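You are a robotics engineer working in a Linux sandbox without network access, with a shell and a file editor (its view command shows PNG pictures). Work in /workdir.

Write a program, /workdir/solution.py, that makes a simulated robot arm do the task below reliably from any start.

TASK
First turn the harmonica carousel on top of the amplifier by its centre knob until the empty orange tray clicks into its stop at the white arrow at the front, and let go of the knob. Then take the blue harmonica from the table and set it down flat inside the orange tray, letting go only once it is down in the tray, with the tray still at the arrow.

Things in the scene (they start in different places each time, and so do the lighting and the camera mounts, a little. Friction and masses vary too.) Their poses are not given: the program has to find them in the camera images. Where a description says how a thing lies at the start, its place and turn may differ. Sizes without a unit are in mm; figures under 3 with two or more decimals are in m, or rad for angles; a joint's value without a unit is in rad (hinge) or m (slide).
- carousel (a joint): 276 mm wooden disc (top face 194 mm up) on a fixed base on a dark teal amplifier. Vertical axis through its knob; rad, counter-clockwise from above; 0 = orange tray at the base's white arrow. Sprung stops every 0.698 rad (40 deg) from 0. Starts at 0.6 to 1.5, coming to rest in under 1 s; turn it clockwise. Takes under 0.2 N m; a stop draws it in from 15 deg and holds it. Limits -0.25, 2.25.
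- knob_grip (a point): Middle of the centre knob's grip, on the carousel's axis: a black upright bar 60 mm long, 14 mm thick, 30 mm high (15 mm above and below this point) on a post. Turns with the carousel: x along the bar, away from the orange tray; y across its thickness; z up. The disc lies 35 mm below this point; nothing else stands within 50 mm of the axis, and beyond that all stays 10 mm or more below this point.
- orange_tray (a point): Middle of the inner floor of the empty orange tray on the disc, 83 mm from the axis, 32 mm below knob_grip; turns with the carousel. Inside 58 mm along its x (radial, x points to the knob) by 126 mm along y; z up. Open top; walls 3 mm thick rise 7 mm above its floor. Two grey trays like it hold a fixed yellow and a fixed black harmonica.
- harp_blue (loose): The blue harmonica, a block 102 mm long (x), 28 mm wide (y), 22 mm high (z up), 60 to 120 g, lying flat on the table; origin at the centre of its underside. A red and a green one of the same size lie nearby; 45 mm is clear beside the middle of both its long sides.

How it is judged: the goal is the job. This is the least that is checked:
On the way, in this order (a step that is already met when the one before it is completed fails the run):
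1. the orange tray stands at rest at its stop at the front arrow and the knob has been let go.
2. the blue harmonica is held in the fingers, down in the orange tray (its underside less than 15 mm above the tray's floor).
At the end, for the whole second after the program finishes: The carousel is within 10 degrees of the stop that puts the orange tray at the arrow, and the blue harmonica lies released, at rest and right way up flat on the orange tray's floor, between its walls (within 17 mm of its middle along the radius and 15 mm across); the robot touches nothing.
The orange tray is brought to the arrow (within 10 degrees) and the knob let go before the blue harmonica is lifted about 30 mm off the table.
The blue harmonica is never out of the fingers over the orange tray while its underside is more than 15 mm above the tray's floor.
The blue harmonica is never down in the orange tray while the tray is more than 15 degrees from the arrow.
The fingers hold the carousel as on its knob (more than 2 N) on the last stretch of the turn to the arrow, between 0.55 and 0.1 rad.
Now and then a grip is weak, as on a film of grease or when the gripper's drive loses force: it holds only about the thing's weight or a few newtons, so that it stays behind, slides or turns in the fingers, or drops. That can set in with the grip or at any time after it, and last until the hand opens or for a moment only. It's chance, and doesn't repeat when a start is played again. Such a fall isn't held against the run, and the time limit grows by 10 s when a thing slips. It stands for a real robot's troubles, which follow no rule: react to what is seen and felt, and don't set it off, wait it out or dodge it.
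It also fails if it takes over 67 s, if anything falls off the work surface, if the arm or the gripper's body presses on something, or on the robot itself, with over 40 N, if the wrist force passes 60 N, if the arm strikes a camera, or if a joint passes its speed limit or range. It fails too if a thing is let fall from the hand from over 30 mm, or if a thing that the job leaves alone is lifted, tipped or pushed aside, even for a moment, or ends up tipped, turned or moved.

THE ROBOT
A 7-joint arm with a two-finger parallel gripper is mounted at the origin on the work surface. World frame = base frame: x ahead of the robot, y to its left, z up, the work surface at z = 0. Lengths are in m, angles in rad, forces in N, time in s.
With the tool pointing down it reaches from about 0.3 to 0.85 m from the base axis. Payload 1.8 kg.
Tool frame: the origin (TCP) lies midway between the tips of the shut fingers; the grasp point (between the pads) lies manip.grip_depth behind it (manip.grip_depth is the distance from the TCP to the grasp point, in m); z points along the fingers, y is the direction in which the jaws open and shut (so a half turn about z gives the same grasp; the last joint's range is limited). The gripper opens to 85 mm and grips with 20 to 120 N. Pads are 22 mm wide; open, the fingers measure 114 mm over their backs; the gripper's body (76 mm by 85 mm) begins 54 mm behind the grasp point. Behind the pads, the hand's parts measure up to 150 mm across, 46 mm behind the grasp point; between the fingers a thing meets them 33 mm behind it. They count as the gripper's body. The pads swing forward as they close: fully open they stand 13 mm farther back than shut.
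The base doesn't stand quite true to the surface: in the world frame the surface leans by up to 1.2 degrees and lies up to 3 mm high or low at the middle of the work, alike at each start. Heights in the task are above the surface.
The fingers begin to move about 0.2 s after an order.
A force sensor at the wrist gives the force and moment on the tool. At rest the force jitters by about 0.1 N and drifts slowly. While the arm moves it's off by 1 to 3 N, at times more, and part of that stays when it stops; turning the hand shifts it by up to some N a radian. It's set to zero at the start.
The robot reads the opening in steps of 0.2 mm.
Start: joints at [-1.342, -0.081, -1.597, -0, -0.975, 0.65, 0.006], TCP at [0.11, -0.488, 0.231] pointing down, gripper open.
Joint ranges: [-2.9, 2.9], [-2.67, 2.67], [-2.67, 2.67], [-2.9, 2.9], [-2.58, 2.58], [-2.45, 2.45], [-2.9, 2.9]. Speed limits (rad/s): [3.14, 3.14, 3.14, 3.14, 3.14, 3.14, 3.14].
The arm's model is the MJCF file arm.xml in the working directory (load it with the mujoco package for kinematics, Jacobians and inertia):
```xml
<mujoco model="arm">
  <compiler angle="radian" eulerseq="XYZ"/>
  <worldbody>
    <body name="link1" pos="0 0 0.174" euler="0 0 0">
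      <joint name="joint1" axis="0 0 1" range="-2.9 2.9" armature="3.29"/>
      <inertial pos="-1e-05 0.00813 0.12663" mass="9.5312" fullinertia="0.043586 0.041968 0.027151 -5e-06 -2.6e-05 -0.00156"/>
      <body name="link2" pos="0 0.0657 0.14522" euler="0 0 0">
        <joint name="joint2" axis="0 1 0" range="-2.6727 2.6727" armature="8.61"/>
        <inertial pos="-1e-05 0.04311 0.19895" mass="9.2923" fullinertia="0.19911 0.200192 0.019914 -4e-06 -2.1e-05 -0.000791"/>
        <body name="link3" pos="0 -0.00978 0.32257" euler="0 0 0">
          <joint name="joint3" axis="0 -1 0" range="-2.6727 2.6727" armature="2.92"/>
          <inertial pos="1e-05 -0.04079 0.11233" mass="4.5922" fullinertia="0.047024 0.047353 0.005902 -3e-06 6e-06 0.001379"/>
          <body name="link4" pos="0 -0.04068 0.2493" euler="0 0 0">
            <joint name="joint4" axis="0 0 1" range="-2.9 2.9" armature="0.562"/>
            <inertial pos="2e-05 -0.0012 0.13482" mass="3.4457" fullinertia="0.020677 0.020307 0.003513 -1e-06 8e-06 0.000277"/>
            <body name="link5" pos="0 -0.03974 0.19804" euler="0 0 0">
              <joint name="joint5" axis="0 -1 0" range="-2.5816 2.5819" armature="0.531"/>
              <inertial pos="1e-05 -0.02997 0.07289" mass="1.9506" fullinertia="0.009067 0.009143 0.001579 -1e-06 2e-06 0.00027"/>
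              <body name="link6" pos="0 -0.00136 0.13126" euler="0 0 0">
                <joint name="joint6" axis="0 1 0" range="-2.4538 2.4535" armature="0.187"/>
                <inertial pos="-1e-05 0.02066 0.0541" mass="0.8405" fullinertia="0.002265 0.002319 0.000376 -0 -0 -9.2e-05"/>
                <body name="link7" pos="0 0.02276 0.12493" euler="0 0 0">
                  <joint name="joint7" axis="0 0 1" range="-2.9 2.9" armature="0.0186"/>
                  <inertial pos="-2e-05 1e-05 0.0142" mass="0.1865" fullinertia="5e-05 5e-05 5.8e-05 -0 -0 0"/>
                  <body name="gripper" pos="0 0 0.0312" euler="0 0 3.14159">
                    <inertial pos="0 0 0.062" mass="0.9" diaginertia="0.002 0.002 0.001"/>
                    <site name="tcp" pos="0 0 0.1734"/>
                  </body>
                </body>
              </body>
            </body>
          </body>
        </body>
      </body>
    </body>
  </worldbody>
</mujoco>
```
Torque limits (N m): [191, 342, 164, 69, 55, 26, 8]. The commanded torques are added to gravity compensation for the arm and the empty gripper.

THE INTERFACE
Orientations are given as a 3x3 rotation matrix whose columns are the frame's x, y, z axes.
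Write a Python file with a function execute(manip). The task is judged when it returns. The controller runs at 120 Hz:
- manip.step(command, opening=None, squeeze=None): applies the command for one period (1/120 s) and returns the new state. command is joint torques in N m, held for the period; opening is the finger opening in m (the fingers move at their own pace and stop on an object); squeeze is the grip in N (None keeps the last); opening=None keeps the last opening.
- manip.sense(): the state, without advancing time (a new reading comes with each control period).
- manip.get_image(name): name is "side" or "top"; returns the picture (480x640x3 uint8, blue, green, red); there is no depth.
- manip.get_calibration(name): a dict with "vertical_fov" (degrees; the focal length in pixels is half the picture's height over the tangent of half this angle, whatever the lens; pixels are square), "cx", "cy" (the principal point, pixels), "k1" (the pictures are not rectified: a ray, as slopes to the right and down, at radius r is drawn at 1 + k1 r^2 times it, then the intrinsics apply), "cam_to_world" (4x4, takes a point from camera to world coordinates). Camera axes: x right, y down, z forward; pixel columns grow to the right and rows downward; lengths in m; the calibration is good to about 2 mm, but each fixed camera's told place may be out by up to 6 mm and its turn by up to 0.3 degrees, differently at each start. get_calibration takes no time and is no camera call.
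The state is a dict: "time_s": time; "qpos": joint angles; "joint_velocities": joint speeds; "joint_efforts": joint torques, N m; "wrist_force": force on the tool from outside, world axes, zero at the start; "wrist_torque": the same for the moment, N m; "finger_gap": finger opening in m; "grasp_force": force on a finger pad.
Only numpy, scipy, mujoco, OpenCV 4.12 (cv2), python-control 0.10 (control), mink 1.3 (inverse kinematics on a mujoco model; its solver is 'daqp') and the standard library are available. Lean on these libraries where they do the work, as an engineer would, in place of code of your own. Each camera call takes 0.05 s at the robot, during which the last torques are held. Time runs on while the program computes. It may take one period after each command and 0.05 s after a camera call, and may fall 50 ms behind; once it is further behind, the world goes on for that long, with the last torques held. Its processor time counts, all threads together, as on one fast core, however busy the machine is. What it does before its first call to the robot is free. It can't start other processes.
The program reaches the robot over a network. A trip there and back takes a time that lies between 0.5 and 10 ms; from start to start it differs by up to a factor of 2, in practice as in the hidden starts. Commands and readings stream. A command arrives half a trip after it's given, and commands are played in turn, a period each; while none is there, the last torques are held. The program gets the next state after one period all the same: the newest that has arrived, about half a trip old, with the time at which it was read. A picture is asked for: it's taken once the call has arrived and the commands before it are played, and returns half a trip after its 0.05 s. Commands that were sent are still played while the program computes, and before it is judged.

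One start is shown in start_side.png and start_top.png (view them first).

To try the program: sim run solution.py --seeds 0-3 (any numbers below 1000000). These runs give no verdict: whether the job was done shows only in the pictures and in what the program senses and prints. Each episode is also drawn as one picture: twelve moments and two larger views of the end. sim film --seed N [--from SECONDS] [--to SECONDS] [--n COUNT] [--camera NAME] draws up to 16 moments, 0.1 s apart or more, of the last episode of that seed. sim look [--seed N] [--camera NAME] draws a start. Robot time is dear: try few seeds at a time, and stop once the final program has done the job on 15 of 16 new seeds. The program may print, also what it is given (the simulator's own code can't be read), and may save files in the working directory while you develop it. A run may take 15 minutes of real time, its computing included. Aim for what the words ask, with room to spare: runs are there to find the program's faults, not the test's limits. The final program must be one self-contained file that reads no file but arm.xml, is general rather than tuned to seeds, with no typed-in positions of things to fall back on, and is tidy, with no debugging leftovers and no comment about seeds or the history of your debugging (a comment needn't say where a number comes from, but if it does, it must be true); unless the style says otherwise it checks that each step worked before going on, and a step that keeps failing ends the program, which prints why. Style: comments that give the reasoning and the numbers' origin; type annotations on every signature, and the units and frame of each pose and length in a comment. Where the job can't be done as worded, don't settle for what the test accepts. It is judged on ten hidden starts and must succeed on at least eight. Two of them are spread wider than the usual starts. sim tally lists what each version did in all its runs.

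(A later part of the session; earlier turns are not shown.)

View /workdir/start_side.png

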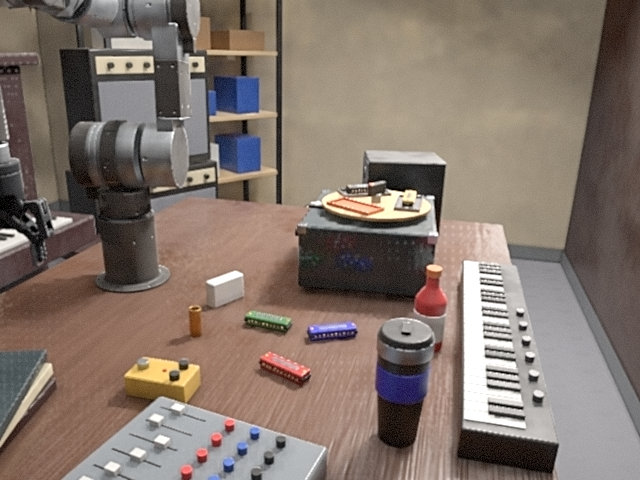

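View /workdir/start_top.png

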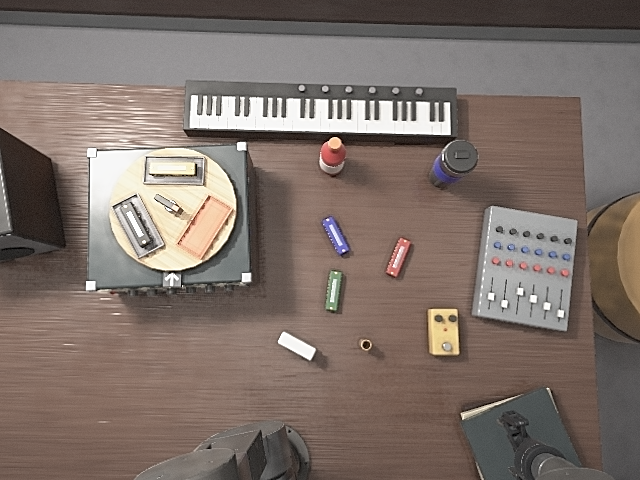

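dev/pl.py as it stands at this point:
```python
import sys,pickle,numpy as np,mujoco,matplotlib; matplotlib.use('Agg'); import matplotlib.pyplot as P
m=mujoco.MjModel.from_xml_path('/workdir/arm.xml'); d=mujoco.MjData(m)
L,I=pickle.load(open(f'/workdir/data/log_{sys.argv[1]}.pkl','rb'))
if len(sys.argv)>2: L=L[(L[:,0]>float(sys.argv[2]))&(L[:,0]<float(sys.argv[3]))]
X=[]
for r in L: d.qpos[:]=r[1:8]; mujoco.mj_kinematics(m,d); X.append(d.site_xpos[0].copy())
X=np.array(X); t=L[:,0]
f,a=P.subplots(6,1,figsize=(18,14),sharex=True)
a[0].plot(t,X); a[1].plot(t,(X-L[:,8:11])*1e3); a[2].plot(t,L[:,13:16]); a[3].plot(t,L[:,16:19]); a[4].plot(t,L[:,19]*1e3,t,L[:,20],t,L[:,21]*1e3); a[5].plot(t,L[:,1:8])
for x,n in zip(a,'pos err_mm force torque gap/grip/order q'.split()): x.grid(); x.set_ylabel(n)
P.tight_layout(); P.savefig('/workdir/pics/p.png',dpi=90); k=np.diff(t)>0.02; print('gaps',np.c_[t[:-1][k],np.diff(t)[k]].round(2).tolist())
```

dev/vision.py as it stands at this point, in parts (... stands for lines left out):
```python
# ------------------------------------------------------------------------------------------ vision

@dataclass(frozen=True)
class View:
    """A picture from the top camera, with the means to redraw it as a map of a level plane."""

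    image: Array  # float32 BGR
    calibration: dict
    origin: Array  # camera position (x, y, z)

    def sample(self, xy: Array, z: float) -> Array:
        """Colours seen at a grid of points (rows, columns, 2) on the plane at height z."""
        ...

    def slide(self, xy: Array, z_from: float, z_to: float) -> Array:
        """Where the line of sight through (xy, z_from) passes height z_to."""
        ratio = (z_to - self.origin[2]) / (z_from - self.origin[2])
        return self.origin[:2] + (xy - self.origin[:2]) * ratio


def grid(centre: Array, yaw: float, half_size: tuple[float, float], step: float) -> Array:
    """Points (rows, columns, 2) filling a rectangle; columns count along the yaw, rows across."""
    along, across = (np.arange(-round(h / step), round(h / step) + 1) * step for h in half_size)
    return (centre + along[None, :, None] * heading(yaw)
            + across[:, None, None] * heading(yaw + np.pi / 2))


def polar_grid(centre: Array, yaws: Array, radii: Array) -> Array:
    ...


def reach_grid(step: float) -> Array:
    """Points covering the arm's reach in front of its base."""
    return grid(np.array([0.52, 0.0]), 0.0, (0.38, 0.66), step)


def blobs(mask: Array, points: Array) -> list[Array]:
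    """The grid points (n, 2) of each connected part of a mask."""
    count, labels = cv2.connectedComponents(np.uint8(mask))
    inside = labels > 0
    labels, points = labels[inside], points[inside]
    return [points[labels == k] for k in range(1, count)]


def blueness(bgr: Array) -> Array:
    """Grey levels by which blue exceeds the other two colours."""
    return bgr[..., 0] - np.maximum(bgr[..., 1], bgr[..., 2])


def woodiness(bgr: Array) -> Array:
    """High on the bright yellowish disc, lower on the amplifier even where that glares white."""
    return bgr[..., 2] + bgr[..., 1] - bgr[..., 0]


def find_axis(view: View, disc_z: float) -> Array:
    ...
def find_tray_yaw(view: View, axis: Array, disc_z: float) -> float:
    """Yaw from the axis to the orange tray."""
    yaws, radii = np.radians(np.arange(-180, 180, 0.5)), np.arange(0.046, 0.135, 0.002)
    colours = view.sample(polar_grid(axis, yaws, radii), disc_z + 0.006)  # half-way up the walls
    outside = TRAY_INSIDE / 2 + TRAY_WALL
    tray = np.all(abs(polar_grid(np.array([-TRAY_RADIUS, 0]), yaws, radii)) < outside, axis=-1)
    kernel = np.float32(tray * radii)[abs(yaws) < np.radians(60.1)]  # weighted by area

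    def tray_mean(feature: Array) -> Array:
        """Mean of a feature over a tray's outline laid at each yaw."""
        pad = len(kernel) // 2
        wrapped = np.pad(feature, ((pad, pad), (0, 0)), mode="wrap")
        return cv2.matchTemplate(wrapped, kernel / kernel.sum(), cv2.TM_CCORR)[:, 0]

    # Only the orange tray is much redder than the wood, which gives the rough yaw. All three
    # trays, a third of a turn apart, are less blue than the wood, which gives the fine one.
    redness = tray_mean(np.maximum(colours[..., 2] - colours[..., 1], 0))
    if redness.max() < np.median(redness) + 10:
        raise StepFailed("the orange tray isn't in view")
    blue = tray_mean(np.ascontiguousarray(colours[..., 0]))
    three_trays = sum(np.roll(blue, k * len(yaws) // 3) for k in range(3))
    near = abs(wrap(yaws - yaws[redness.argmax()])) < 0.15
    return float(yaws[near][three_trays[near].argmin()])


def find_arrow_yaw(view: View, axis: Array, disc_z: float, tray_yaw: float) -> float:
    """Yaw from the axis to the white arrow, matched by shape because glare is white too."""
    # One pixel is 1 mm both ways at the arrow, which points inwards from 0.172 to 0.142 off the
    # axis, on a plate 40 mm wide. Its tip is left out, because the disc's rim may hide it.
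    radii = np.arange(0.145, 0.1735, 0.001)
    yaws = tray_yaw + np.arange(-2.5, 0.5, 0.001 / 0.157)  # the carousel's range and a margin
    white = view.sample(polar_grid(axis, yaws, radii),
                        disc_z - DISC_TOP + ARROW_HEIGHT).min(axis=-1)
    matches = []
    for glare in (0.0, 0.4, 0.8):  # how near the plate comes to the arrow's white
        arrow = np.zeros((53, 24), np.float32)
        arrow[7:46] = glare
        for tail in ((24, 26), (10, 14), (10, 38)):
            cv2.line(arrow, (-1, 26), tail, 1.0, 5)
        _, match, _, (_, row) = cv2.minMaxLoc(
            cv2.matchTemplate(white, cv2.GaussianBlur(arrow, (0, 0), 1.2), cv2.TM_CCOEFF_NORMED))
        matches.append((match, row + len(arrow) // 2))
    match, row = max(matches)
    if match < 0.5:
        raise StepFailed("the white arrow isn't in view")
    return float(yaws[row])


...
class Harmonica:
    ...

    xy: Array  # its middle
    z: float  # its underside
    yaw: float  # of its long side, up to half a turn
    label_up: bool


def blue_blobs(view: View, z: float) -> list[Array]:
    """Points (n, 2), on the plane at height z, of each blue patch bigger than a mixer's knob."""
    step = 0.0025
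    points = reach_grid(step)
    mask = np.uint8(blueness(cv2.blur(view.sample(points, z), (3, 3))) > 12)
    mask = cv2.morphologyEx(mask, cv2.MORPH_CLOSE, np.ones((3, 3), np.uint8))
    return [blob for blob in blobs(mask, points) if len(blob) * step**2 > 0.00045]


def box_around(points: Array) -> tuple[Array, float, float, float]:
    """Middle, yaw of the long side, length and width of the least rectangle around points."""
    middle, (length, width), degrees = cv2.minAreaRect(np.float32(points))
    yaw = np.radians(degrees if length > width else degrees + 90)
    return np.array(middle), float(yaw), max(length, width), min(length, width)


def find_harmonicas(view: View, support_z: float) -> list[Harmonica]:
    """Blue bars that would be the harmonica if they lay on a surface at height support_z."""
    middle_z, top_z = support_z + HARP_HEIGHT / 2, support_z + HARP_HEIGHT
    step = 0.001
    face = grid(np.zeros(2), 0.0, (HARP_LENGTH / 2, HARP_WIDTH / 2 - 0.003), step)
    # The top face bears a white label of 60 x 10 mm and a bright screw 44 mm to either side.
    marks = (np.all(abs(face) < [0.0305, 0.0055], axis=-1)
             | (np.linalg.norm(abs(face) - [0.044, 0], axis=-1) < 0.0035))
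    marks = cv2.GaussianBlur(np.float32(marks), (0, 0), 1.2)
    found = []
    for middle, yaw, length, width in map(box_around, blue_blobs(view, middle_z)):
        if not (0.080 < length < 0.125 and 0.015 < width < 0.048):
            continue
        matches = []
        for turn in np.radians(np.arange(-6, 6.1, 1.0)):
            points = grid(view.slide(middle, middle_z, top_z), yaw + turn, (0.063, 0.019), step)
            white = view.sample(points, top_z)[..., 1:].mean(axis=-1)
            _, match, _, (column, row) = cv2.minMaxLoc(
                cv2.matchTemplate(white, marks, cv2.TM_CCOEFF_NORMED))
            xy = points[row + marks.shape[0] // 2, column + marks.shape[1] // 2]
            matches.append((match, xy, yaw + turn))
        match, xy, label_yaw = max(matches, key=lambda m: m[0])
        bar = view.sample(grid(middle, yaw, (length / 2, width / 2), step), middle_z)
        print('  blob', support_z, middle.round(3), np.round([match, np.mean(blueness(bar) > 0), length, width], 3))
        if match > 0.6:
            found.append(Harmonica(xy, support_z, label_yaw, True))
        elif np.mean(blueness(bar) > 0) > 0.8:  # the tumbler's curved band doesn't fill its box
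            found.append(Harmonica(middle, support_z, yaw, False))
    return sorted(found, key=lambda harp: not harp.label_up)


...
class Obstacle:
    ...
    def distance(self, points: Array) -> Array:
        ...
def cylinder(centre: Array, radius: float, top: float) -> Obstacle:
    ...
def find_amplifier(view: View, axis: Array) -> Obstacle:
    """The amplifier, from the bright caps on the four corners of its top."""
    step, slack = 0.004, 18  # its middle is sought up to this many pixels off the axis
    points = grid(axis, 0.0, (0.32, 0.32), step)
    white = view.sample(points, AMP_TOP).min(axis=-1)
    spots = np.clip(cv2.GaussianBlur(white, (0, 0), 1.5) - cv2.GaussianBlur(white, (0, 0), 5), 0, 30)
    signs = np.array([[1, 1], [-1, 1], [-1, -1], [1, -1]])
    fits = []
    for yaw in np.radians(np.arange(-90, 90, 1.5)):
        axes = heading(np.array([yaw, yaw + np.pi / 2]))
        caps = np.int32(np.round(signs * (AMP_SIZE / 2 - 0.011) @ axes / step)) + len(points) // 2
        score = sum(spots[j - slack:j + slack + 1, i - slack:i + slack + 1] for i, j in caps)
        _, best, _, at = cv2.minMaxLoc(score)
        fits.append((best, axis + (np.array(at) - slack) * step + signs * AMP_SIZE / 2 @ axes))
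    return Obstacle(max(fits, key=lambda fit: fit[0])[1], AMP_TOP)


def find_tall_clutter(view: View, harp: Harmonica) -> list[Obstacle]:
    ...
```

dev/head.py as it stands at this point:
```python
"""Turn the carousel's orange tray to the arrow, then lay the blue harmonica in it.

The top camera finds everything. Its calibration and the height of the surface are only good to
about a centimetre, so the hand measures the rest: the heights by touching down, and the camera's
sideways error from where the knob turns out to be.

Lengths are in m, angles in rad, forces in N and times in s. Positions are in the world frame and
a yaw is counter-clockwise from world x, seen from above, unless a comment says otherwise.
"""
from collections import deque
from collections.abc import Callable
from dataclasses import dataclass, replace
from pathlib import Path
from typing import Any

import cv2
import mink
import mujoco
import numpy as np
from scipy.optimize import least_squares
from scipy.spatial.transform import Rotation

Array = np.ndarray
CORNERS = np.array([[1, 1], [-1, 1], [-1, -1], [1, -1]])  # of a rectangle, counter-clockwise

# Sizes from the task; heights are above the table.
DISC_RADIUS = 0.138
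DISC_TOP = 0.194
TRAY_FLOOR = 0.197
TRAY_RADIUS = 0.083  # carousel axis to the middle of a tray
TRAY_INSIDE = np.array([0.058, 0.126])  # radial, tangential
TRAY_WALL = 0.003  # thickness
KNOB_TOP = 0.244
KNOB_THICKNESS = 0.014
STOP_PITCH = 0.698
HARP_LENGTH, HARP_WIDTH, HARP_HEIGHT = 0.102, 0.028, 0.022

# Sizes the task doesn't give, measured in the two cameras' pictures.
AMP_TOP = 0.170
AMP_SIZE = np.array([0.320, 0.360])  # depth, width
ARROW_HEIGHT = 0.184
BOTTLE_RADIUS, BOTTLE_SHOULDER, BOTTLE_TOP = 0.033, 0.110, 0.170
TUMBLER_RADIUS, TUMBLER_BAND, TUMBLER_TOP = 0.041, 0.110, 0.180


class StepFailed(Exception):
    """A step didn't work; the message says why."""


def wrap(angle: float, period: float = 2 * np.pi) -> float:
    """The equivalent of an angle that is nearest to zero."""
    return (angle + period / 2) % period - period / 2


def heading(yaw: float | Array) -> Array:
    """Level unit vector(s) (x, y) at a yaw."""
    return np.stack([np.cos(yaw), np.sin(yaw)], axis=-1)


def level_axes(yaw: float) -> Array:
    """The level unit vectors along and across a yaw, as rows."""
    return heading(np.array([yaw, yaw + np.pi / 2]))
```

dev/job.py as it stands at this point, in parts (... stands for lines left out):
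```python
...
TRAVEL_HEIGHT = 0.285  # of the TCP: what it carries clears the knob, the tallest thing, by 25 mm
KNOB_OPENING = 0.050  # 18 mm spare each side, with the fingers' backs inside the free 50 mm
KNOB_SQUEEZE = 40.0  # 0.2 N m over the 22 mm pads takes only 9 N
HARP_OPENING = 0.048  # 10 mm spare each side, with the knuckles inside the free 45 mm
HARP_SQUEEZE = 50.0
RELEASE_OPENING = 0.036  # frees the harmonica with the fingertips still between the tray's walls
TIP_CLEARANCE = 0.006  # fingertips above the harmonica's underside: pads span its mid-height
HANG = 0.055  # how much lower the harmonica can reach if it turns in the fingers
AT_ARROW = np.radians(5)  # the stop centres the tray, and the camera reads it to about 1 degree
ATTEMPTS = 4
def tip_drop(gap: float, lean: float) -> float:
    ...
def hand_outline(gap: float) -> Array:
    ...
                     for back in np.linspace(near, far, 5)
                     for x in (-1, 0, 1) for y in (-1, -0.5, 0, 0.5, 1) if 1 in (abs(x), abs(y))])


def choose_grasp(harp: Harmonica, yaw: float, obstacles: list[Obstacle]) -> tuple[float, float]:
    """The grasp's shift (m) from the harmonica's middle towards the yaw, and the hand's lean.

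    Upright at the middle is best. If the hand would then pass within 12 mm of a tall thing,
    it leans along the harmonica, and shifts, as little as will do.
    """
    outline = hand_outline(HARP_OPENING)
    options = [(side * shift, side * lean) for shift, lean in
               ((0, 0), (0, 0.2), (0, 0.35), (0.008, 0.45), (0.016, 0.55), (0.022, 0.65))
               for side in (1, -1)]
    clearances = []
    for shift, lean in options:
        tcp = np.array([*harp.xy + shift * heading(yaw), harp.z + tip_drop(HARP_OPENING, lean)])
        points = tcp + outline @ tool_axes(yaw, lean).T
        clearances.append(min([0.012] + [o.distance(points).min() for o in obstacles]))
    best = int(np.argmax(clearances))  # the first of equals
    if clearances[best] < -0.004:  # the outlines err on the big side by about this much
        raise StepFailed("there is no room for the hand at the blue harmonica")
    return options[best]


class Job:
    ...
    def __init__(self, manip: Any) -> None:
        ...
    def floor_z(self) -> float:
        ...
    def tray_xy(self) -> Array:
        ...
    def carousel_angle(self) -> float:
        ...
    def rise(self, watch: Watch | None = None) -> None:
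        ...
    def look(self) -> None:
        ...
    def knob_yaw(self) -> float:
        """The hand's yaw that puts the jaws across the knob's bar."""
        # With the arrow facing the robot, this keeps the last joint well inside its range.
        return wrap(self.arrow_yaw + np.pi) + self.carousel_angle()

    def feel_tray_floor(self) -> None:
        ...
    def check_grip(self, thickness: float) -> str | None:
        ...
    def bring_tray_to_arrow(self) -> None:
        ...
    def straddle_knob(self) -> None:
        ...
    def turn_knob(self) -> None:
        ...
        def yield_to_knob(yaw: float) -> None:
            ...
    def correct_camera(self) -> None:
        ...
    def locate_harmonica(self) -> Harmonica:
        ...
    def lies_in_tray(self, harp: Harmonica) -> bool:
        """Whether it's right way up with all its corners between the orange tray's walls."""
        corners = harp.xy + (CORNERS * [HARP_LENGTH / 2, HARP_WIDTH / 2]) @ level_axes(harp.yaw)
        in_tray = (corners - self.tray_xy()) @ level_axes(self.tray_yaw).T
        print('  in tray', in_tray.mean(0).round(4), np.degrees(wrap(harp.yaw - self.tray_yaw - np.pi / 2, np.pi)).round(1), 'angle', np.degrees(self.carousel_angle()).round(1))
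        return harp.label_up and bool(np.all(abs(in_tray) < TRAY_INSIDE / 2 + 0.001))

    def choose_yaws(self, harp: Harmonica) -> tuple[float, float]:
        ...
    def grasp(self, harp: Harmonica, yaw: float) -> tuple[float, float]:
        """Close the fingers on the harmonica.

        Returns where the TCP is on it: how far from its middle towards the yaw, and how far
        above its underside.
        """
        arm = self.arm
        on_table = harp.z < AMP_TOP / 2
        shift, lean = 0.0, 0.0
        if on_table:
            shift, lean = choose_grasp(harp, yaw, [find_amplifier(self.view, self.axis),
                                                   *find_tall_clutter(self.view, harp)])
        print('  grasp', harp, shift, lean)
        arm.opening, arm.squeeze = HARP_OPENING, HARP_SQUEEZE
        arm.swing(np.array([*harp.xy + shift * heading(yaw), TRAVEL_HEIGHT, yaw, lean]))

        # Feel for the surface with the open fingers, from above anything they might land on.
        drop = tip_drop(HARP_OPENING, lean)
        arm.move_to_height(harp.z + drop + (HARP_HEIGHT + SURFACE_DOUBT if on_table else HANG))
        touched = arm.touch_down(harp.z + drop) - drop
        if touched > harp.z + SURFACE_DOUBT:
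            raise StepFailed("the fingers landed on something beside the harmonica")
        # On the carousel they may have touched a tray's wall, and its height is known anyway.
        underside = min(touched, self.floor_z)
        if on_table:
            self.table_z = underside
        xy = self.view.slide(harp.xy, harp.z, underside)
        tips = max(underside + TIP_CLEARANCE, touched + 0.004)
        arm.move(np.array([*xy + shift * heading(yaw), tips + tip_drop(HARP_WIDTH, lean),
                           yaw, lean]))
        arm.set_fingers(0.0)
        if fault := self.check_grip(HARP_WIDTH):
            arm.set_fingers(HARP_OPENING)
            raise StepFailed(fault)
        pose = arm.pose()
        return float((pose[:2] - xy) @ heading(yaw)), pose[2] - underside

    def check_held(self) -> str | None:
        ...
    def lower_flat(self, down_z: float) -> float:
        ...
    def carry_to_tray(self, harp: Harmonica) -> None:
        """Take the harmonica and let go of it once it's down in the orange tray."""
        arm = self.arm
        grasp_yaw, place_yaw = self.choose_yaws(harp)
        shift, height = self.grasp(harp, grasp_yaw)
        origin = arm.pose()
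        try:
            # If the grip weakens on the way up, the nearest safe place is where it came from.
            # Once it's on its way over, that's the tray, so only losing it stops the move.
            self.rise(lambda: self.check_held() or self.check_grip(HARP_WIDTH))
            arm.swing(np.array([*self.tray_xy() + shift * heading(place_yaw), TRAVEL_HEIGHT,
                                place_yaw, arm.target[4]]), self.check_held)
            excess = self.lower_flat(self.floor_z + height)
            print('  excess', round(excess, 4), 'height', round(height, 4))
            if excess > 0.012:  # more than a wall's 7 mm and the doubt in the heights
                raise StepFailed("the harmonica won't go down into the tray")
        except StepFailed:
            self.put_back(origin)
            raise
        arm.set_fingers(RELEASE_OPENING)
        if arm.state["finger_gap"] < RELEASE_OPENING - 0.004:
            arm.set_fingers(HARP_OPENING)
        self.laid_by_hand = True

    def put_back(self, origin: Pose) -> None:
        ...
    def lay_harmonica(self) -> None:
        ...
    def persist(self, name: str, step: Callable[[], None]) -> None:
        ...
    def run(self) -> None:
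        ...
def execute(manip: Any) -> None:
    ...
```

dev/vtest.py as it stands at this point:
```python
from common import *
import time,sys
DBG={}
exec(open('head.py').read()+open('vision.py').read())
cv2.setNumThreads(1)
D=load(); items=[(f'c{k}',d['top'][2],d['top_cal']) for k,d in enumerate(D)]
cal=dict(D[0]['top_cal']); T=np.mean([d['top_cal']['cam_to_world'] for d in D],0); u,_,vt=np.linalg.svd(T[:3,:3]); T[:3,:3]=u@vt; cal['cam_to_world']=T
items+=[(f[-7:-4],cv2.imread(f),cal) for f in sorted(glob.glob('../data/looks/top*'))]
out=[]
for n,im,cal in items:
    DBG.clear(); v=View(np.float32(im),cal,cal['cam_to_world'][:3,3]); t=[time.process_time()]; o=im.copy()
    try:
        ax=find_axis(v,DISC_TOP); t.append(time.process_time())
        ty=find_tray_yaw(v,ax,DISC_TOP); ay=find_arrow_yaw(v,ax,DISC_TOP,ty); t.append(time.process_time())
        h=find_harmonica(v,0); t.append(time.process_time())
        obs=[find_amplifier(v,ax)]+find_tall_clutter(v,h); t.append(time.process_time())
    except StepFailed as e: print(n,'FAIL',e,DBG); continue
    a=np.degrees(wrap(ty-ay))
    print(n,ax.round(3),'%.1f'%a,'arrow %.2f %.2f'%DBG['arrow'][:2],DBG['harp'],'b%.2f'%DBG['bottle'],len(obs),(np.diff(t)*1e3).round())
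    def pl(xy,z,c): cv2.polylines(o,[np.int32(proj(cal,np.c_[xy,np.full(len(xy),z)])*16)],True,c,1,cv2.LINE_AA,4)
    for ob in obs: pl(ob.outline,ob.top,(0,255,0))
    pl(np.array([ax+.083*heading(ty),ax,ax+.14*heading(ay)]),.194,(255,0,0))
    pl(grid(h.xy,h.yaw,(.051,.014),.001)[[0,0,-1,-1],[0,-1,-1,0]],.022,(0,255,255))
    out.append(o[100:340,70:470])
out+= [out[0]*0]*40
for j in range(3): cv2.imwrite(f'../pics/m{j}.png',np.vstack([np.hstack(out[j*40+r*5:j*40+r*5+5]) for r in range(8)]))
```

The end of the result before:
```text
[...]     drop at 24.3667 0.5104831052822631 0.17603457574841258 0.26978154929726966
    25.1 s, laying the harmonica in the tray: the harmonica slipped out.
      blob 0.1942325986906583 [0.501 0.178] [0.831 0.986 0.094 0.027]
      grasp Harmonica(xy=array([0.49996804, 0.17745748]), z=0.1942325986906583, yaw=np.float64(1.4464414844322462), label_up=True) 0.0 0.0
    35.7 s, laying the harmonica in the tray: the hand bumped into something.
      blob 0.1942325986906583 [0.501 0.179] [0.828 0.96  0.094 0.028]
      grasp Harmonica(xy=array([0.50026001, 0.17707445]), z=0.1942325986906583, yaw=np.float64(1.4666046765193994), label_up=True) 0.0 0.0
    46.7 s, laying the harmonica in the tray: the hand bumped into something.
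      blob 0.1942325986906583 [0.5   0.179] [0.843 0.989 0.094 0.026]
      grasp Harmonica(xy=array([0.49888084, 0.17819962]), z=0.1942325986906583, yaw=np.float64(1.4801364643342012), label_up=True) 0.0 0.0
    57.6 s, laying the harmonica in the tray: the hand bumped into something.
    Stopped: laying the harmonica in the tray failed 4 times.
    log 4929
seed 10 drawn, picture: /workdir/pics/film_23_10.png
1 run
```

```bash
cd /workdir; python dev/pl.py 4929 27 40; python -c "
import pickle,cv2,numpy as np
o=[]
for k,c in ((4591,(380,330+0)),(9842,(170,240)),(4929,(170,240))):
  L,I=pickle.load(open(f'data/log_{k}.pkl','rb')); print([i[0] for i in I])
  x,y=(400,240) if k==4591 else (185,230)
  o.append(np.vstack([cv2.resize(I[j][2][y-60:y+60,x-75:x+75],None,fx=4,fy=4,interpolation=cv2.INTER_CUBIC) for j in (2,4)]))
cv2.imwrite('pics/m0.png',np.hstack(o))"
```

View /workdir/pics/p.png

View /workdir/pics/m0.png

```text
gaps [[28.09, 0.12], [39.07, 0.11]]
[np.float64(1.2083), np.float64(1.2083), np.float64(16.0), np.float64(16.0), np.float64(25.175), np.float64(25.175), np.float64(31.425), np.float64(31.425), np.float64(37.6667), np.float64(37.6667)]
[np.float64(1.2083), np.float64(1.2083), np.float64(15.8917), np.float64(15.8917), np.float64(26.6417), np.float64(26.6417), np.float64(40.8833), np.float64(40.8833)]
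[np.float64(1.2083), np.float64(1.2083), np.float64(15.7167), np.float64(15.7167), np.float64(28.0917), np.float64(28.0917), np.float64(39.0667), np.float64(39.0667), np.float64(50.0167), np.float64(50.0167)]
```

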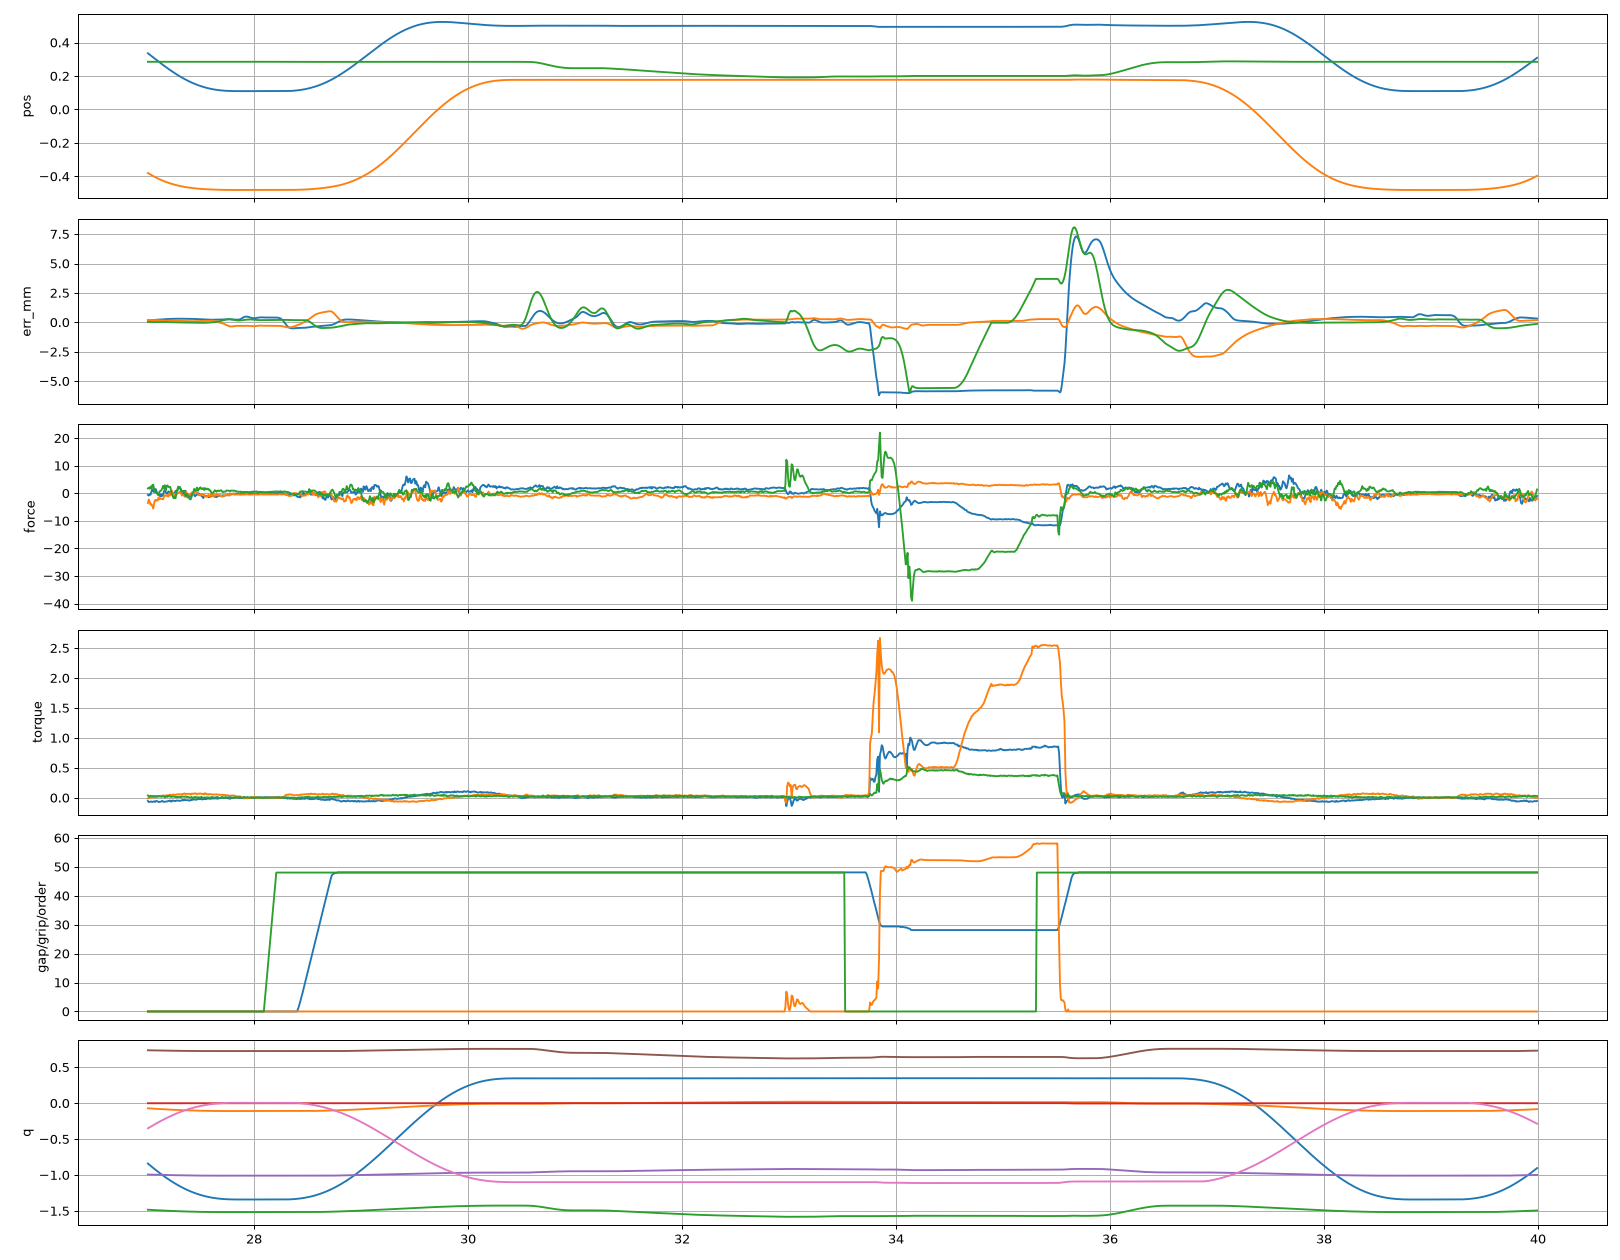

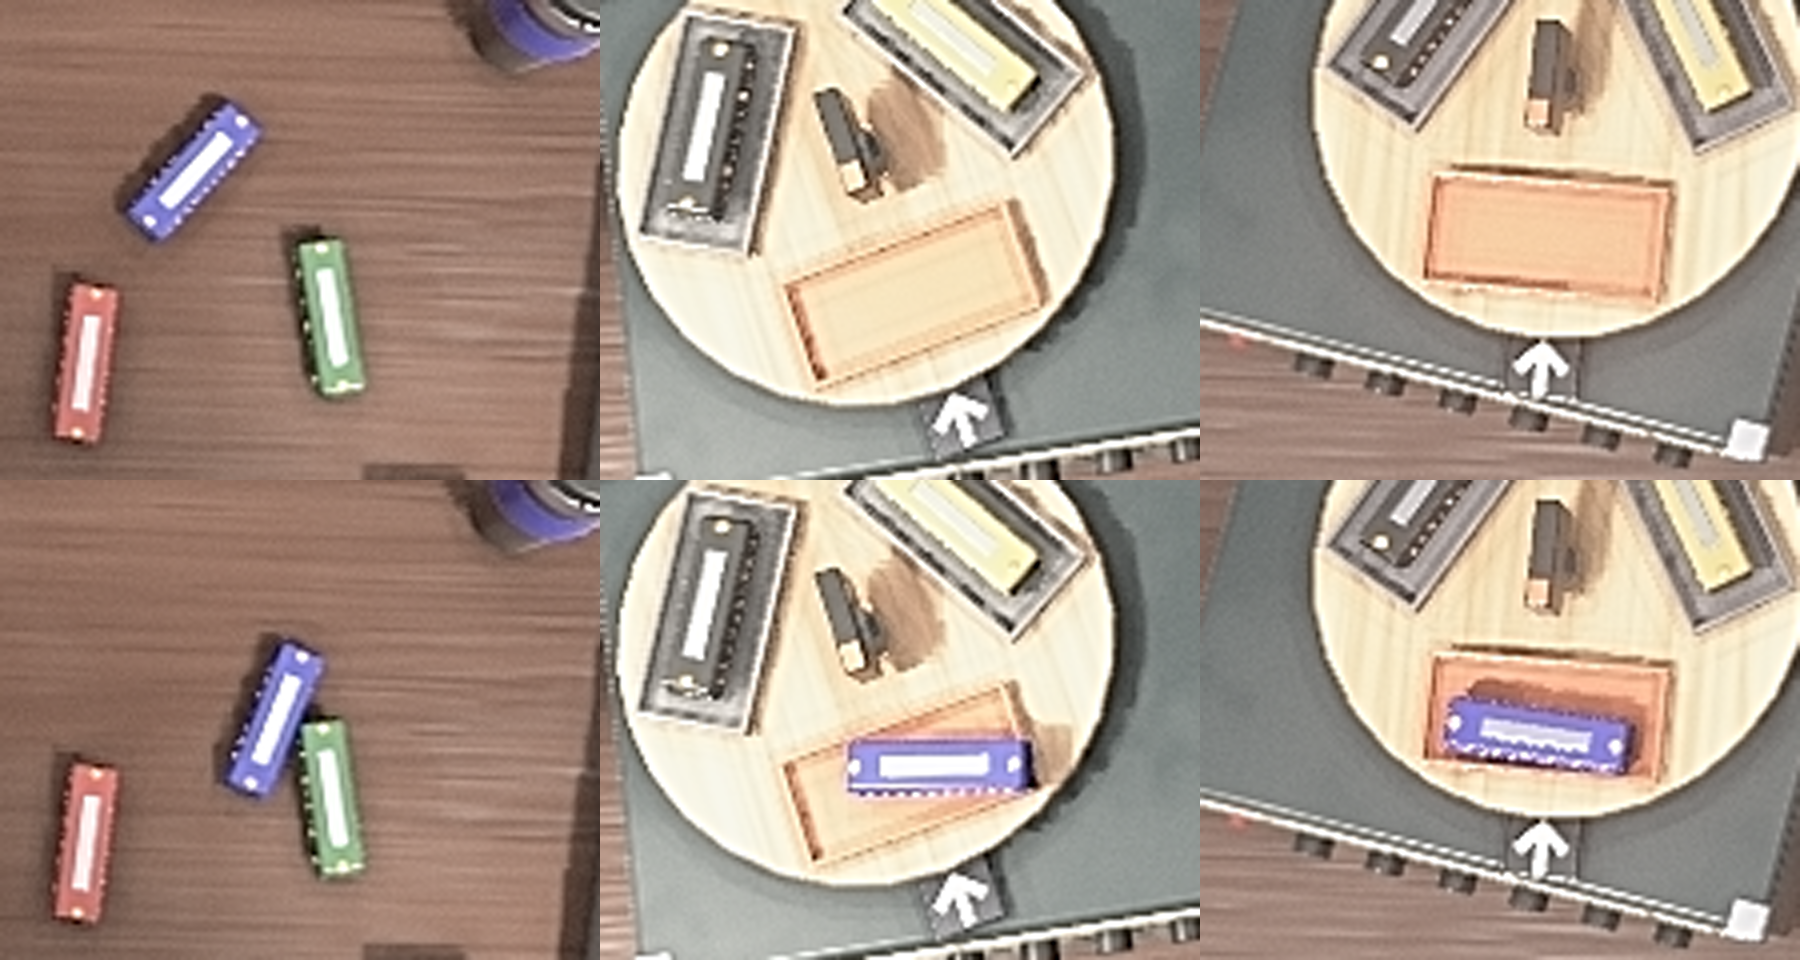

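```bash
cd /workdir; sim film --seed 8 --from 22.3 --to 23.4 --n 12 --camera side
```

View /workdir/pics/part_2_8.png

```text
picture: /workdir/pics/part_2_8.png
```

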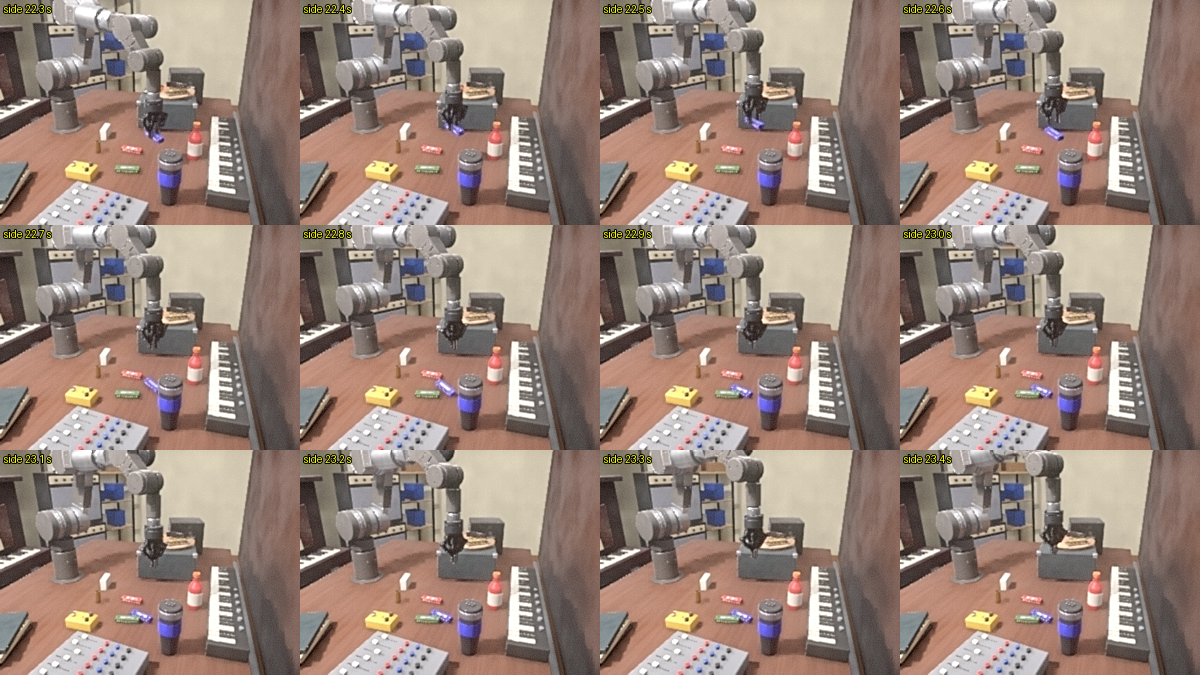

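```bash
cd /workdir/dev; python - <<'E'
s=open('vision.py').read()
a=s.index("    # Only the orange tray is much redder"); b=s.index("def find_arrow_yaw")
s=s[:a]+'''    # All three trays, a third of a turn apart, are less blue than the wood, even when the orange
    # one is washed out by the light. Of the three, the grey ones have no red in them.
    thirds = tray_mean(colours[..., 0]).reshape(3, -1)
    trays = thirds.sum(axis=0).argmin() + np.arange(3) * thirds.shape[1]
    reds = tray_mean(np.maximum(colours[..., 2] - colours[..., 1], 0))[trays]
    print('  reds', np.sort(reds).round())
    if reds.max() < np.median(reds) + 8:
        raise StepFailed("the orange tray isn't in view")
    return float(yaws[trays[reds.argmax()]])


'''+s[b:]
s=s.replace('''def woodiness(''','''def greenness(bgr: Array) -> Array:
    """Grey levels by which green exceeds the other two colours."""
    return bgr[..., 1] - np.maximum(bgr[..., 0], bgr[..., 2])


def redness(bgr: Array) -> Array:
    """Grey levels of pure red above the table's brown; orange and yellow don't count."""
    red = bgr[..., 2] - 2 * bgr[..., 1] + bgr[..., 0]
    return red - np.median(red) - 23  # leaves room for the grain of the wood


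def woodiness(''')
a=s.index("def blue_blobs"); b=s.index("def box_around")
s=s[:a]+'''def patches(view: View, z: float, colour: Callable[[Array], Array]) -> list[Array]:
    """Points (n, 2), on the plane at height z, of each patch of a colour bigger than a knob."""
    step = 0.0025
    points = reach_grid(step)
    mask = np.uint8(colour(cv2.blur(view.sample(points, z), (3, 3))) > COLOURED)
    mask = cv2.morphologyEx(mask, cv2.MORPH_CLOSE, np.ones((3, 3), np.uint8))
    count, labels = cv2.connectedComponents(mask)
    labels, points = labels[mask > 0], points[mask > 0]
    blobs = (points[labels == label] for label in range(1, count))
    return [blob for blob in blobs if len(blob) * step**2 > 0.00045]


'''+s[b:]
a=s.index("def blobs("); b=s.index("def blueness"); s=s[:a]+s[b:]
a=s.index("def box_around"); b=s.index("def find_harmonicas")
s=s[:a]+'''def bars(view: View, z: float, colour: Callable[[Array], Array]) -> list[tuple[Array, float, Array]]:
    """Middle (x, y), yaw and half size of each patch of a colour that is a harmonica's size."""
    found = []
    for patch in patches(view, z, colour):
        middle, size, degrees = cv2.minAreaRect(np.float32(patch))
        if 0.080 < max(size) < 0.125 and 0.015 < min(size) < 0.048:
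            yaw = np.radians(degrees if size[0] > size[1] else degrees + 90)
            found.append((np.array(middle), float(yaw), np.array([max(size), min(size)]) / 2))
    return found


'''+s[b:]
s=s.replace('''    for middle, yaw, length, width in map(box_around, blue_blobs(view, middle_z)):
        if not (0.080 < length < 0.125 and 0.015 < width < 0.048):
            continue
''','''    for middle, yaw, half_size in bars(view, middle_z, blueness):
''').replace("(length / 2, width / 2), step), middle_z)","half_size, step), middle_z)").replace("np.mean(blueness(bar) > 0), length, width]","np.mean(blueness(bar) > 0), *half_size]")
s=s.replace("half_size: tuple[float, float], step","half_size: Array | tuple[float, float], step")
s=s.replace("    signs = np.array([[1, 1], [-1, 1], [-1, -1], [1, -1]])\n","")
a=s.index("        axes = heading(np.array([yaw, yaw + np.pi / 2]))")
s=s[:a]+'''        caps = rectangle(np.zeros(2), yaw, AMP_SIZE - 0.022)  # they are 22 mm square
        caps = np.int32(np.round(caps / step)) + len(points) // 2
        score = sum(spots[j - slack:j + slack + 1, i - slack:i + slack + 1] for i, j in caps)
        _, best, _, at = cv2.minMaxLoc(score)
        fits.append((best, rectangle(axis + (np.array(at) - slack) * step, yaw, AMP_SIZE)))
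    return Obstacle(max(fits, key=lambda fit: fit[0])[1], AMP_TOP)


def find_clutter(view: View, harp: Harmonica) -> list[Obstacle]:
    """The loose things that the hand could meet at a harmonica on the table."""
    obstacles = [Obstacle(rectangle(middle, yaw, HARP_SIZE), harp.z + HARP_HEIGHT)
                 for colour in (redness, greenness)
                 for middle, yaw, _ in bars(view, harp.z + HARP_HEIGHT / 2, colour)]

    # The bottle's shoulder is the red thing that best fills a circle of the bottle's size.
    points = reach_grid(0.003)
    red = redness(cv2.blur(view.sample(points, BOTTLE_SHOULDER), (2, 2))) > COLOURED
    circle = np.float32(cv2.getStructuringElement(cv2.MORPH_ELLIPSE, (23, 23)))
    fill = cv2.filter2D(np.float32(red), -1, circle / circle.sum())
    if fill.max() > 0.3:
        centre = points[np.unravel_index(fill.argmax(), fill.shape)]
        obstacles += [cylinder(centre, BOTTLE_RADIUS, BOTTLE_SHOULDER + 0.02),
                      cylinder(centre, BOTTLE_RADIUS / 2, BOTTLE_TOP)]

    # Any other blue is the side of the tumbler's band that faces the camera, with its axis behind.
    for patch in patches(view, TUMBLER_BAND, blueness):
        middle = patch.mean(axis=0)
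        if np.linalg.norm(view.slide(middle, TUMBLER_BAND, harp.z) - harp.xy) > 0.06:
            away = middle - view.origin[:2]
            centre = middle + 0.75 * TUMBLER_RADIUS * away / np.linalg.norm(away)
            obstacles.append(cylinder(centre, TUMBLER_RADIUS, TUMBLER_TOP))
    return obstacles


'''
s=s.replace("--- vision\n\n","--- vision\n\nCOLOURED = 12  # grey levels of colour that a patch must have; a picture's noise is about 3\n\n\n")
open('vision.py','w').write(s)

s=open('head.py').read()
s=s.replace("CORNERS = np.array([[1, 1], [-1, 1], [-1, -1], [1, -1]])  # of a rectangle, counter-clockwise\n","")
s=s.replace("0.102, 0.028, 0.022\n","0.102, 0.028, 0.022\nHARP_SIZE = np.array([HARP_LENGTH, HARP_WIDTH])\n").replace("STOP_PITCH = 0.698\n","").replace("import dataclass, replace","import dataclass")
s+='''def rectangle(middle: Array, yaw: float, size: Array) -> Array:
    """Corners (4, 2), counter-clockwise, of a rectangle of a size along and across a yaw."""
    return middle + np.array([[1, 1], [-1, 1], [-1, -1], [1, -1]]) * size / 2 @ level_axes(yaw)


'''
open('head.py','w').write(s)

s=open('job.py').read()
s=s.replace("harp.xy + (CORNERS * [HARP_LENGTH / 2, HARP_WIDTH / 2]) @ level_axes(harp.yaw)","rectangle(harp.xy, harp.yaw, HARP_SIZE)").replace("find_tall_clutter","find_clutter")
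a=s.index("    Upright at the middle is best."); b=s.index("    clearances = []")
s=s[:a]+'''    Upright at the middle is best. If the hand would then pass within 12 mm of something, it
    shifts, which clears low things, or leans along the harmonica, which clears tall ones.
    """
    outline = hand_outline(HARP_OPENING)
    options = [(side * shift, side * lean) for shift, lean in
               ((0, 0), (0, 0.2), (0.012, 0), (0, 0.35), (0.008, 0.45), (0.024, 0), (0.016, 0.55),
                (0.035, 0), (0.022, 0.65)) for side in (1, -1)]
'''+s[b:]
s=s.replace('''        # With the arrow facing the robot, this keeps the last joint well inside its range.
        return wrap(self.arrow_yaw + np.pi) + self.carousel_angle()''','''        # Of the two ways round, take the one with the last joint nearest zero half-way through.
        azimuth, half = np.arctan2(self.axis[1], self.axis[0]), self.carousel_angle() / 2
        return azimuth + wrap(self.tray_yaw - half - azimuth, np.pi) + half''')
a=s.index("        # On the carousel they may have touched"); b=s.index("        arm.move(np.array([*xy + shift")
s=s[:a]+'''        underside, tips = touched, touched + TIP_CLEARANCE
        if harp.z >= self.floor_z:
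            # On the carousel, whose height is known, the tips must close above the trays' walls.
            underside, tips = harp.z, max(harp.z + 0.013, touched + 0.005)
        elif on_table:
            self.table_z = touched
        xy = self.view.slide(harp.xy, harp.z, underside)
'''+s[b:]
s=s.replace('''        if arm.state["finger_gap"] < RELEASE_OPENING - 0.004:
            arm.set_fingers(HARP_OPENING)
''','')
open('job.py','w').write(s)
s=open('vtest.py').read()
s=s.replace("exec(open('head.py').read()+open('vision.py').read())","exec(''.join(open(f+'.py').read() for f in ('head','vision','arm','job')))")
s=s.replace("h=find_harmonica(v,0)","H=find_harmonicas(v,0); h=H[0]").replace("find_tall_clutter(v,h);","find_clutter(v,h); g=choose_grasp(h,h.yaw,obs);")
s=s.replace("'arrow %.2f %.2f'%DBG['arrow'][:2],DBG['harp'],'b%.2f'%DBG['bottle'],","len(H),h.label_up,g,[round(min(o.distance(np.r_[h.xy+q*heading(h.yaw),tip_drop(.048,l)]+hand_outline(.048)@tool_axes(h.yaw,l).T).min() for o in obs)*1e3) for q,l in ((0,0),g)],")
s=s.replace("out=[]\n","out=[]\nfor f in sorted(glob.glob('../data/log_*')):\n    I=pickle.load(open(f,'rb'))[1]; items.append((f[8:],I[0][2],I[0][3]))\n")
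open('vtest.py','w').write(s)
E
python vtest.py | grep -v blob | paste - - | cut -c1-150
```

```text
  reds [ 3.  6. 40.]	c0 FAIL there is no room for the hand at the blue harmonica {}
  reds [ 2.  6. 36.]	c1 FAIL there is no room for the hand at the blue harmonica {}
  reds [ 4.  5. 42.]	c2 FAIL there is no room for the hand at the blue harmonica {}
  reds [ 2.  5. 37.]	c3 FAIL there is no room for the hand at the blue harmonica {}
  reds [ 3.  7. 42.]	c4 FAIL there is no room for the hand at the blue harmonica {}
  reds [ 5. 10. 66.]	c5 FAIL there is no room for the hand at the blue harmonica {}
  reds [ 7. 10. 67.]	c6 FAIL there is no room for the hand at the blue harmonica {}
  reds [ 3.  6. 46.]	c7 FAIL there is no room for the hand at the blue harmonica {}
  reds [ 3.  7. 58.]	c8 FAIL there is no room for the hand at the blue harmonica {}
  reds [ 5.  7. 31.]	c9 FAIL there is no room for the hand at the blue harmonica {}
  reds [11. 12. 50.]	c10 FAIL there is no room for the hand at the blue harmonica {}
  reds [ 4.  7. 53.]	c11 FAIL there is no room for the hand at the blue harmonica {}
  reds [12. 14. 45.]	100 FAIL there is no room for the hand at the blue harmonica {}
  reds [ 5. 13. 66.]	101 FAIL there is no room for the hand at the blue harmonica {}
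  reds [ 7. 13. 61.]	102 FAIL there is no room for the hand at the blue harmonica {}
  reds [ 5.  7. 34.]	103 FAIL there is no room for the hand at the blue harmonica {}
  reds [ 4. 11. 60.]	104 FAIL there is no room for the hand at the blue harmonica {}
  reds [ 3.  5. 44.]	105 FAIL there is no room for the hand at the blue harmonica {}
  reds [ 1.  4. 34.]	106 FAIL there is no room for the hand at the blue harmonica {}
  reds [ 4.  8. 67.]	107 FAIL there is no room for the hand at the blue harmonica {}
  reds [ 3.  6. 56.]	108 FAIL there is no room for the hand at the blue harmonica {}
  reds [ 6. 11. 56.]	109 FAIL there is no room for the hand at the blue harmonica {}
  reds [ 3.  8. 66.]	110 FAIL there is no room for the hand at the blue harmonica {}
  reds [ 5. 10. 66.]	111 FAIL there is no room for the hand at the blue harmonica {}
  reds [ 5.  6. 52.]	112 FAIL there is no room for the hand at the blue harmonica {}
  reds [ 5. 10. 67.]	113 FAIL there is no room for the hand at the blue harmonica {}
  reds [ 2.  5. 47.]	114 FAIL there is no room for the hand at the blue harmonica {}
  reds [ 5.  7. 52.]	115 FAIL there is no room for the hand at the blue harmonica {}
  reds [10. 11. 40.]	116 FAIL there is no room for the hand at the blue harmonica {}
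  reds [ 5.  7. 50.]	117 FAIL there is no room for the hand at the blue harmonica {}
  reds [ 5.  9. 52.]	118 FAIL there is no room for the hand at the blue harmonica {}
  reds [ 7.  8. 43.]	119 FAIL there is no room for the hand at the blue harmonica {}
  reds [ 3.  7. 45.]	120 FAIL there is no room for the hand at the blue harmonica {}
  reds [ 9.  9. 53.]	121 FAIL there is no room for the hand at the blue harmonica {}
  reds [ 7.  8. 46.]	122 FAIL there is no room for the hand at the blue harmonica {}
  reds [ 3.  4. 44.]	123 FAIL there is no room for the hand at the blue harmonica {}
  reds [ 5. 11. 71.]	124 FAIL there is no room for the hand at the blue harmonica {}
  reds [ 9. 11. 39.]	125 FAIL there is no room for the hand at the blue harmonica {}
  reds [ 5.  9. 48.]	126 FAIL there is no room for the hand at the blue harmonica {}
  reds [ 7. 10. 59.]	127 FAIL there is no room for the hand at the blue harmonica {}
  reds [ 5.  7. 37.]	128 FAIL there is no room for the hand at the blue harmonica {}
  reds [ 3.  8. 60.]	129 FAIL there is no room for the hand at the blue harmonica {}
  reds [ 3.  7. 50.]	130 FAIL there is no room for the hand at the blue harmonica {}
  reds [ 6. 11. 67.]	131 FAIL there is no room for the hand at the blue harmonica {}
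  reds [ 5.  6. 37.]	132 FAIL there is no room for the hand at the blue harmonica {}
  reds [11. 14. 54.]	133 FAIL there is no room for the hand at the blue harmonica {}
  reds [ 3.  9. 64.]	134 FAIL there is no room for the hand at the blue harmonica {}
  reds [11. 15. 64.]	135 FAIL there is no room for the hand at the blue harmonica {}
  reds [ 6.  8. 39.]	136 FAIL there is no room for the hand at the blue harmonica {}
  reds [ 4.  5. 46.]	137 FAIL there is no room for the hand at the blue harmonica {}
  reds [10. 10. 43.]	138 FAIL there is no room for the hand at the blue harmonica {}
  reds [ 9. 10. 46.]	139 FAIL there is no room for the hand at the blue harmonica {}
  reds [ 3.  5. 48.]	140 FAIL there is no room for the hand at the blue harmonica {}
  reds [ 3.  6. 44.]	141 FAIL there is no room for the hand at the blue harmonica {}
  reds [ 8.  9. 38.]	142 FAIL there is no room for the hand at the blue harmonica {}
  reds [ 8. 13. 73.]	143 [0.565 0.27 ] 35.6 1 True (0, 0) [114, 114] 6 [ 20.  26.  50. 145.]
  reds [11. 12. 53.]	144 FAIL there is no room for the hand at the blue harmonica {}
  reds [ 2.  4. 34.]	145 FAIL there is no room for the hand at the blue harmonica {}
  reds [ 8. 10. 49.]	146 FAIL there is no room for the hand at the blue harmonica {}
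  reds [ 5. 11. 64.]	147 FAIL there is no room for the hand at the blue harmonica {}
  reds [ 3.  6. 46.]	148 FAIL there is no room for the hand at the blue harmonica {}
  reds [ 5. 11. 61.]	149 FAIL there is no room for the hand at the blue harmonica {}
  reds [ 5.  8. 40.]	150 FAIL there is no room for the hand at the blue harmonica {}
  reds [ 8. 12. 39.]	151 FAIL there is no room for the hand at the blue harmonica {}
  reds [ 4.  7. 54.]	152 FAIL there is no room for the hand at the blue harmonica {}
  reds [ 6.  9. 42.]	153 FAIL there is no room for the hand at the blue harmonica {}
  reds [ 3.  9. 61.]	154 FAIL there is no room for the hand at the blue harmonica {}
  reds [ 5. 11. 70.]	155 [0.538 0.278] 38.1 1 True (0, 0) [30, 30] 6 [ 15.  21.  41. 186.]
  reds [ 5. 11. 72.]	156 FAIL there is no room for the hand at the blue harmonica {}
  reds [ 4.  7. 36.]	157 FAIL there is no room for the hand at the blue harmonica {}
  reds [ 8. 11. 39.]	158 FAIL there is no room for the hand at the blue harmonica {}
  reds [ 5.  9. 56.]	159 FAIL there is no room for the hand at the blue harmonica {}
  reds [ 7. 11. 57.]	160 FAIL there is no room for the hand at the blue harmonica {}
  reds [ 4.  5. 50.]	161 FAIL there is no room for the hand at the blue harmonica {}
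  reds [ 5.  6. 38.]	162 FAIL there is no room for the hand at the blue harmonica {}
  reds [ 5.  6. 41.]	163 FAIL there is no room for the hand at the blue harmonica {}
  reds [ 4.  6. 39.]	164 FAIL there is no room for the hand at the blue harmonica {}
  reds [10. 13. 50.]	165 FAIL there is no room for the hand at the blue harmonica {}
  reds [ 4.  7. 63.]	166 FAIL there is no room for the hand at the blue harmonica {}
  reds [ 3. 10. 68.]	167 FAIL there is no room for the hand at the blue harmonica {}
  reds [ 5.  6. 54.]	168 FAIL there is no room for the hand at the blue harmonica {}
  reds [ 8. 15. 70.]	169 FAIL there is no room for the hand at the blue harmonica {}
  reds [ 4.  9. 61.]	170 FAIL there is no room for the hand at the blue harmonica {}
  reds [ 7. 11. 42.]	171 FAIL there is no room for the hand at the blue harmonica {}
  reds [ 9. 13. 43.]	172 FAIL there is no room for the hand at the blue harmonica {}
  reds [ 5. 11. 69.]	173 FAIL there is no room for the hand at the blue harmonica {}
  reds [ 4.  5. 38.]	174 FAIL there is no room for the hand at the blue harmonica {}
  reds [ 3.  5. 53.]	175 FAIL there is no room for the hand at the blue harmonica {}
  reds [ 6. 13. 72.]	176 FAIL there is no room for the hand at the blue harmonica {}
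  reds [ 3. 13. 42.]	177 FAIL there is no room for the hand at the blue harmonica {}
  reds [ 3.  8. 63.]	178 FAIL there is no room for the hand at the blue harmonica {}
  reds [ 5.  9. 54.]	179 FAIL there is no room for the hand at the blue harmonica {}
  reds [ 2.  6. 36.]	log_0.pkl FAIL there is no room for the hand at the blue harmonica {}
  reds [ 2.  5. 37.]	log_1.pkl FAIL there is no room for the hand at the blue harmonica {}
  reds [ 4.  7. 43.]	log_2.pkl FAIL there is no room for the hand at the blue harmonica {}
  reds [ 4.  5. 42.]	log_3.pkl FAIL there is no room for the hand at the blue harmonica {}
  reds [ 5. 10. 67.]	log_4.pkl FAIL there is no room for the hand at the blue harmonica {}
  reds [ 3.  8. 66.]	log_4591.pkl FAIL there is no room for the hand at the blue harmonica {}
  reds [11. 12. 51.]	log_4929.pkl FAIL there is no room for the hand at the blue harmonica {}
  reds [ 3.  6. 46.]	log_5.pkl FAIL there is no room for the hand at the blue harmonica {}
  reds [ 7. 10. 68.]	log_6.pkl FAIL there is no room for the hand at the blue harmonica {}
  reds [ 5.  7. 31.]	log_9842.pkl FAIL there is no room for the hand at the blue harmonica {}
Traceback (most recent call last):
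  File "/workdir/dev/vtest.py", line 28, in <module>
    for j in range(3): cv2.imwrite(f'../pics/m{j}.png',np.vstack([np.hstack(out[j*40+r*5:j*40+r*5+5]) for r in range(8)]))
                                                                  ~~~~~~~~~^^^^^^^^^^^^^^^^^^^^^^^^^^
ValueError: need at least one array to concatenate
```

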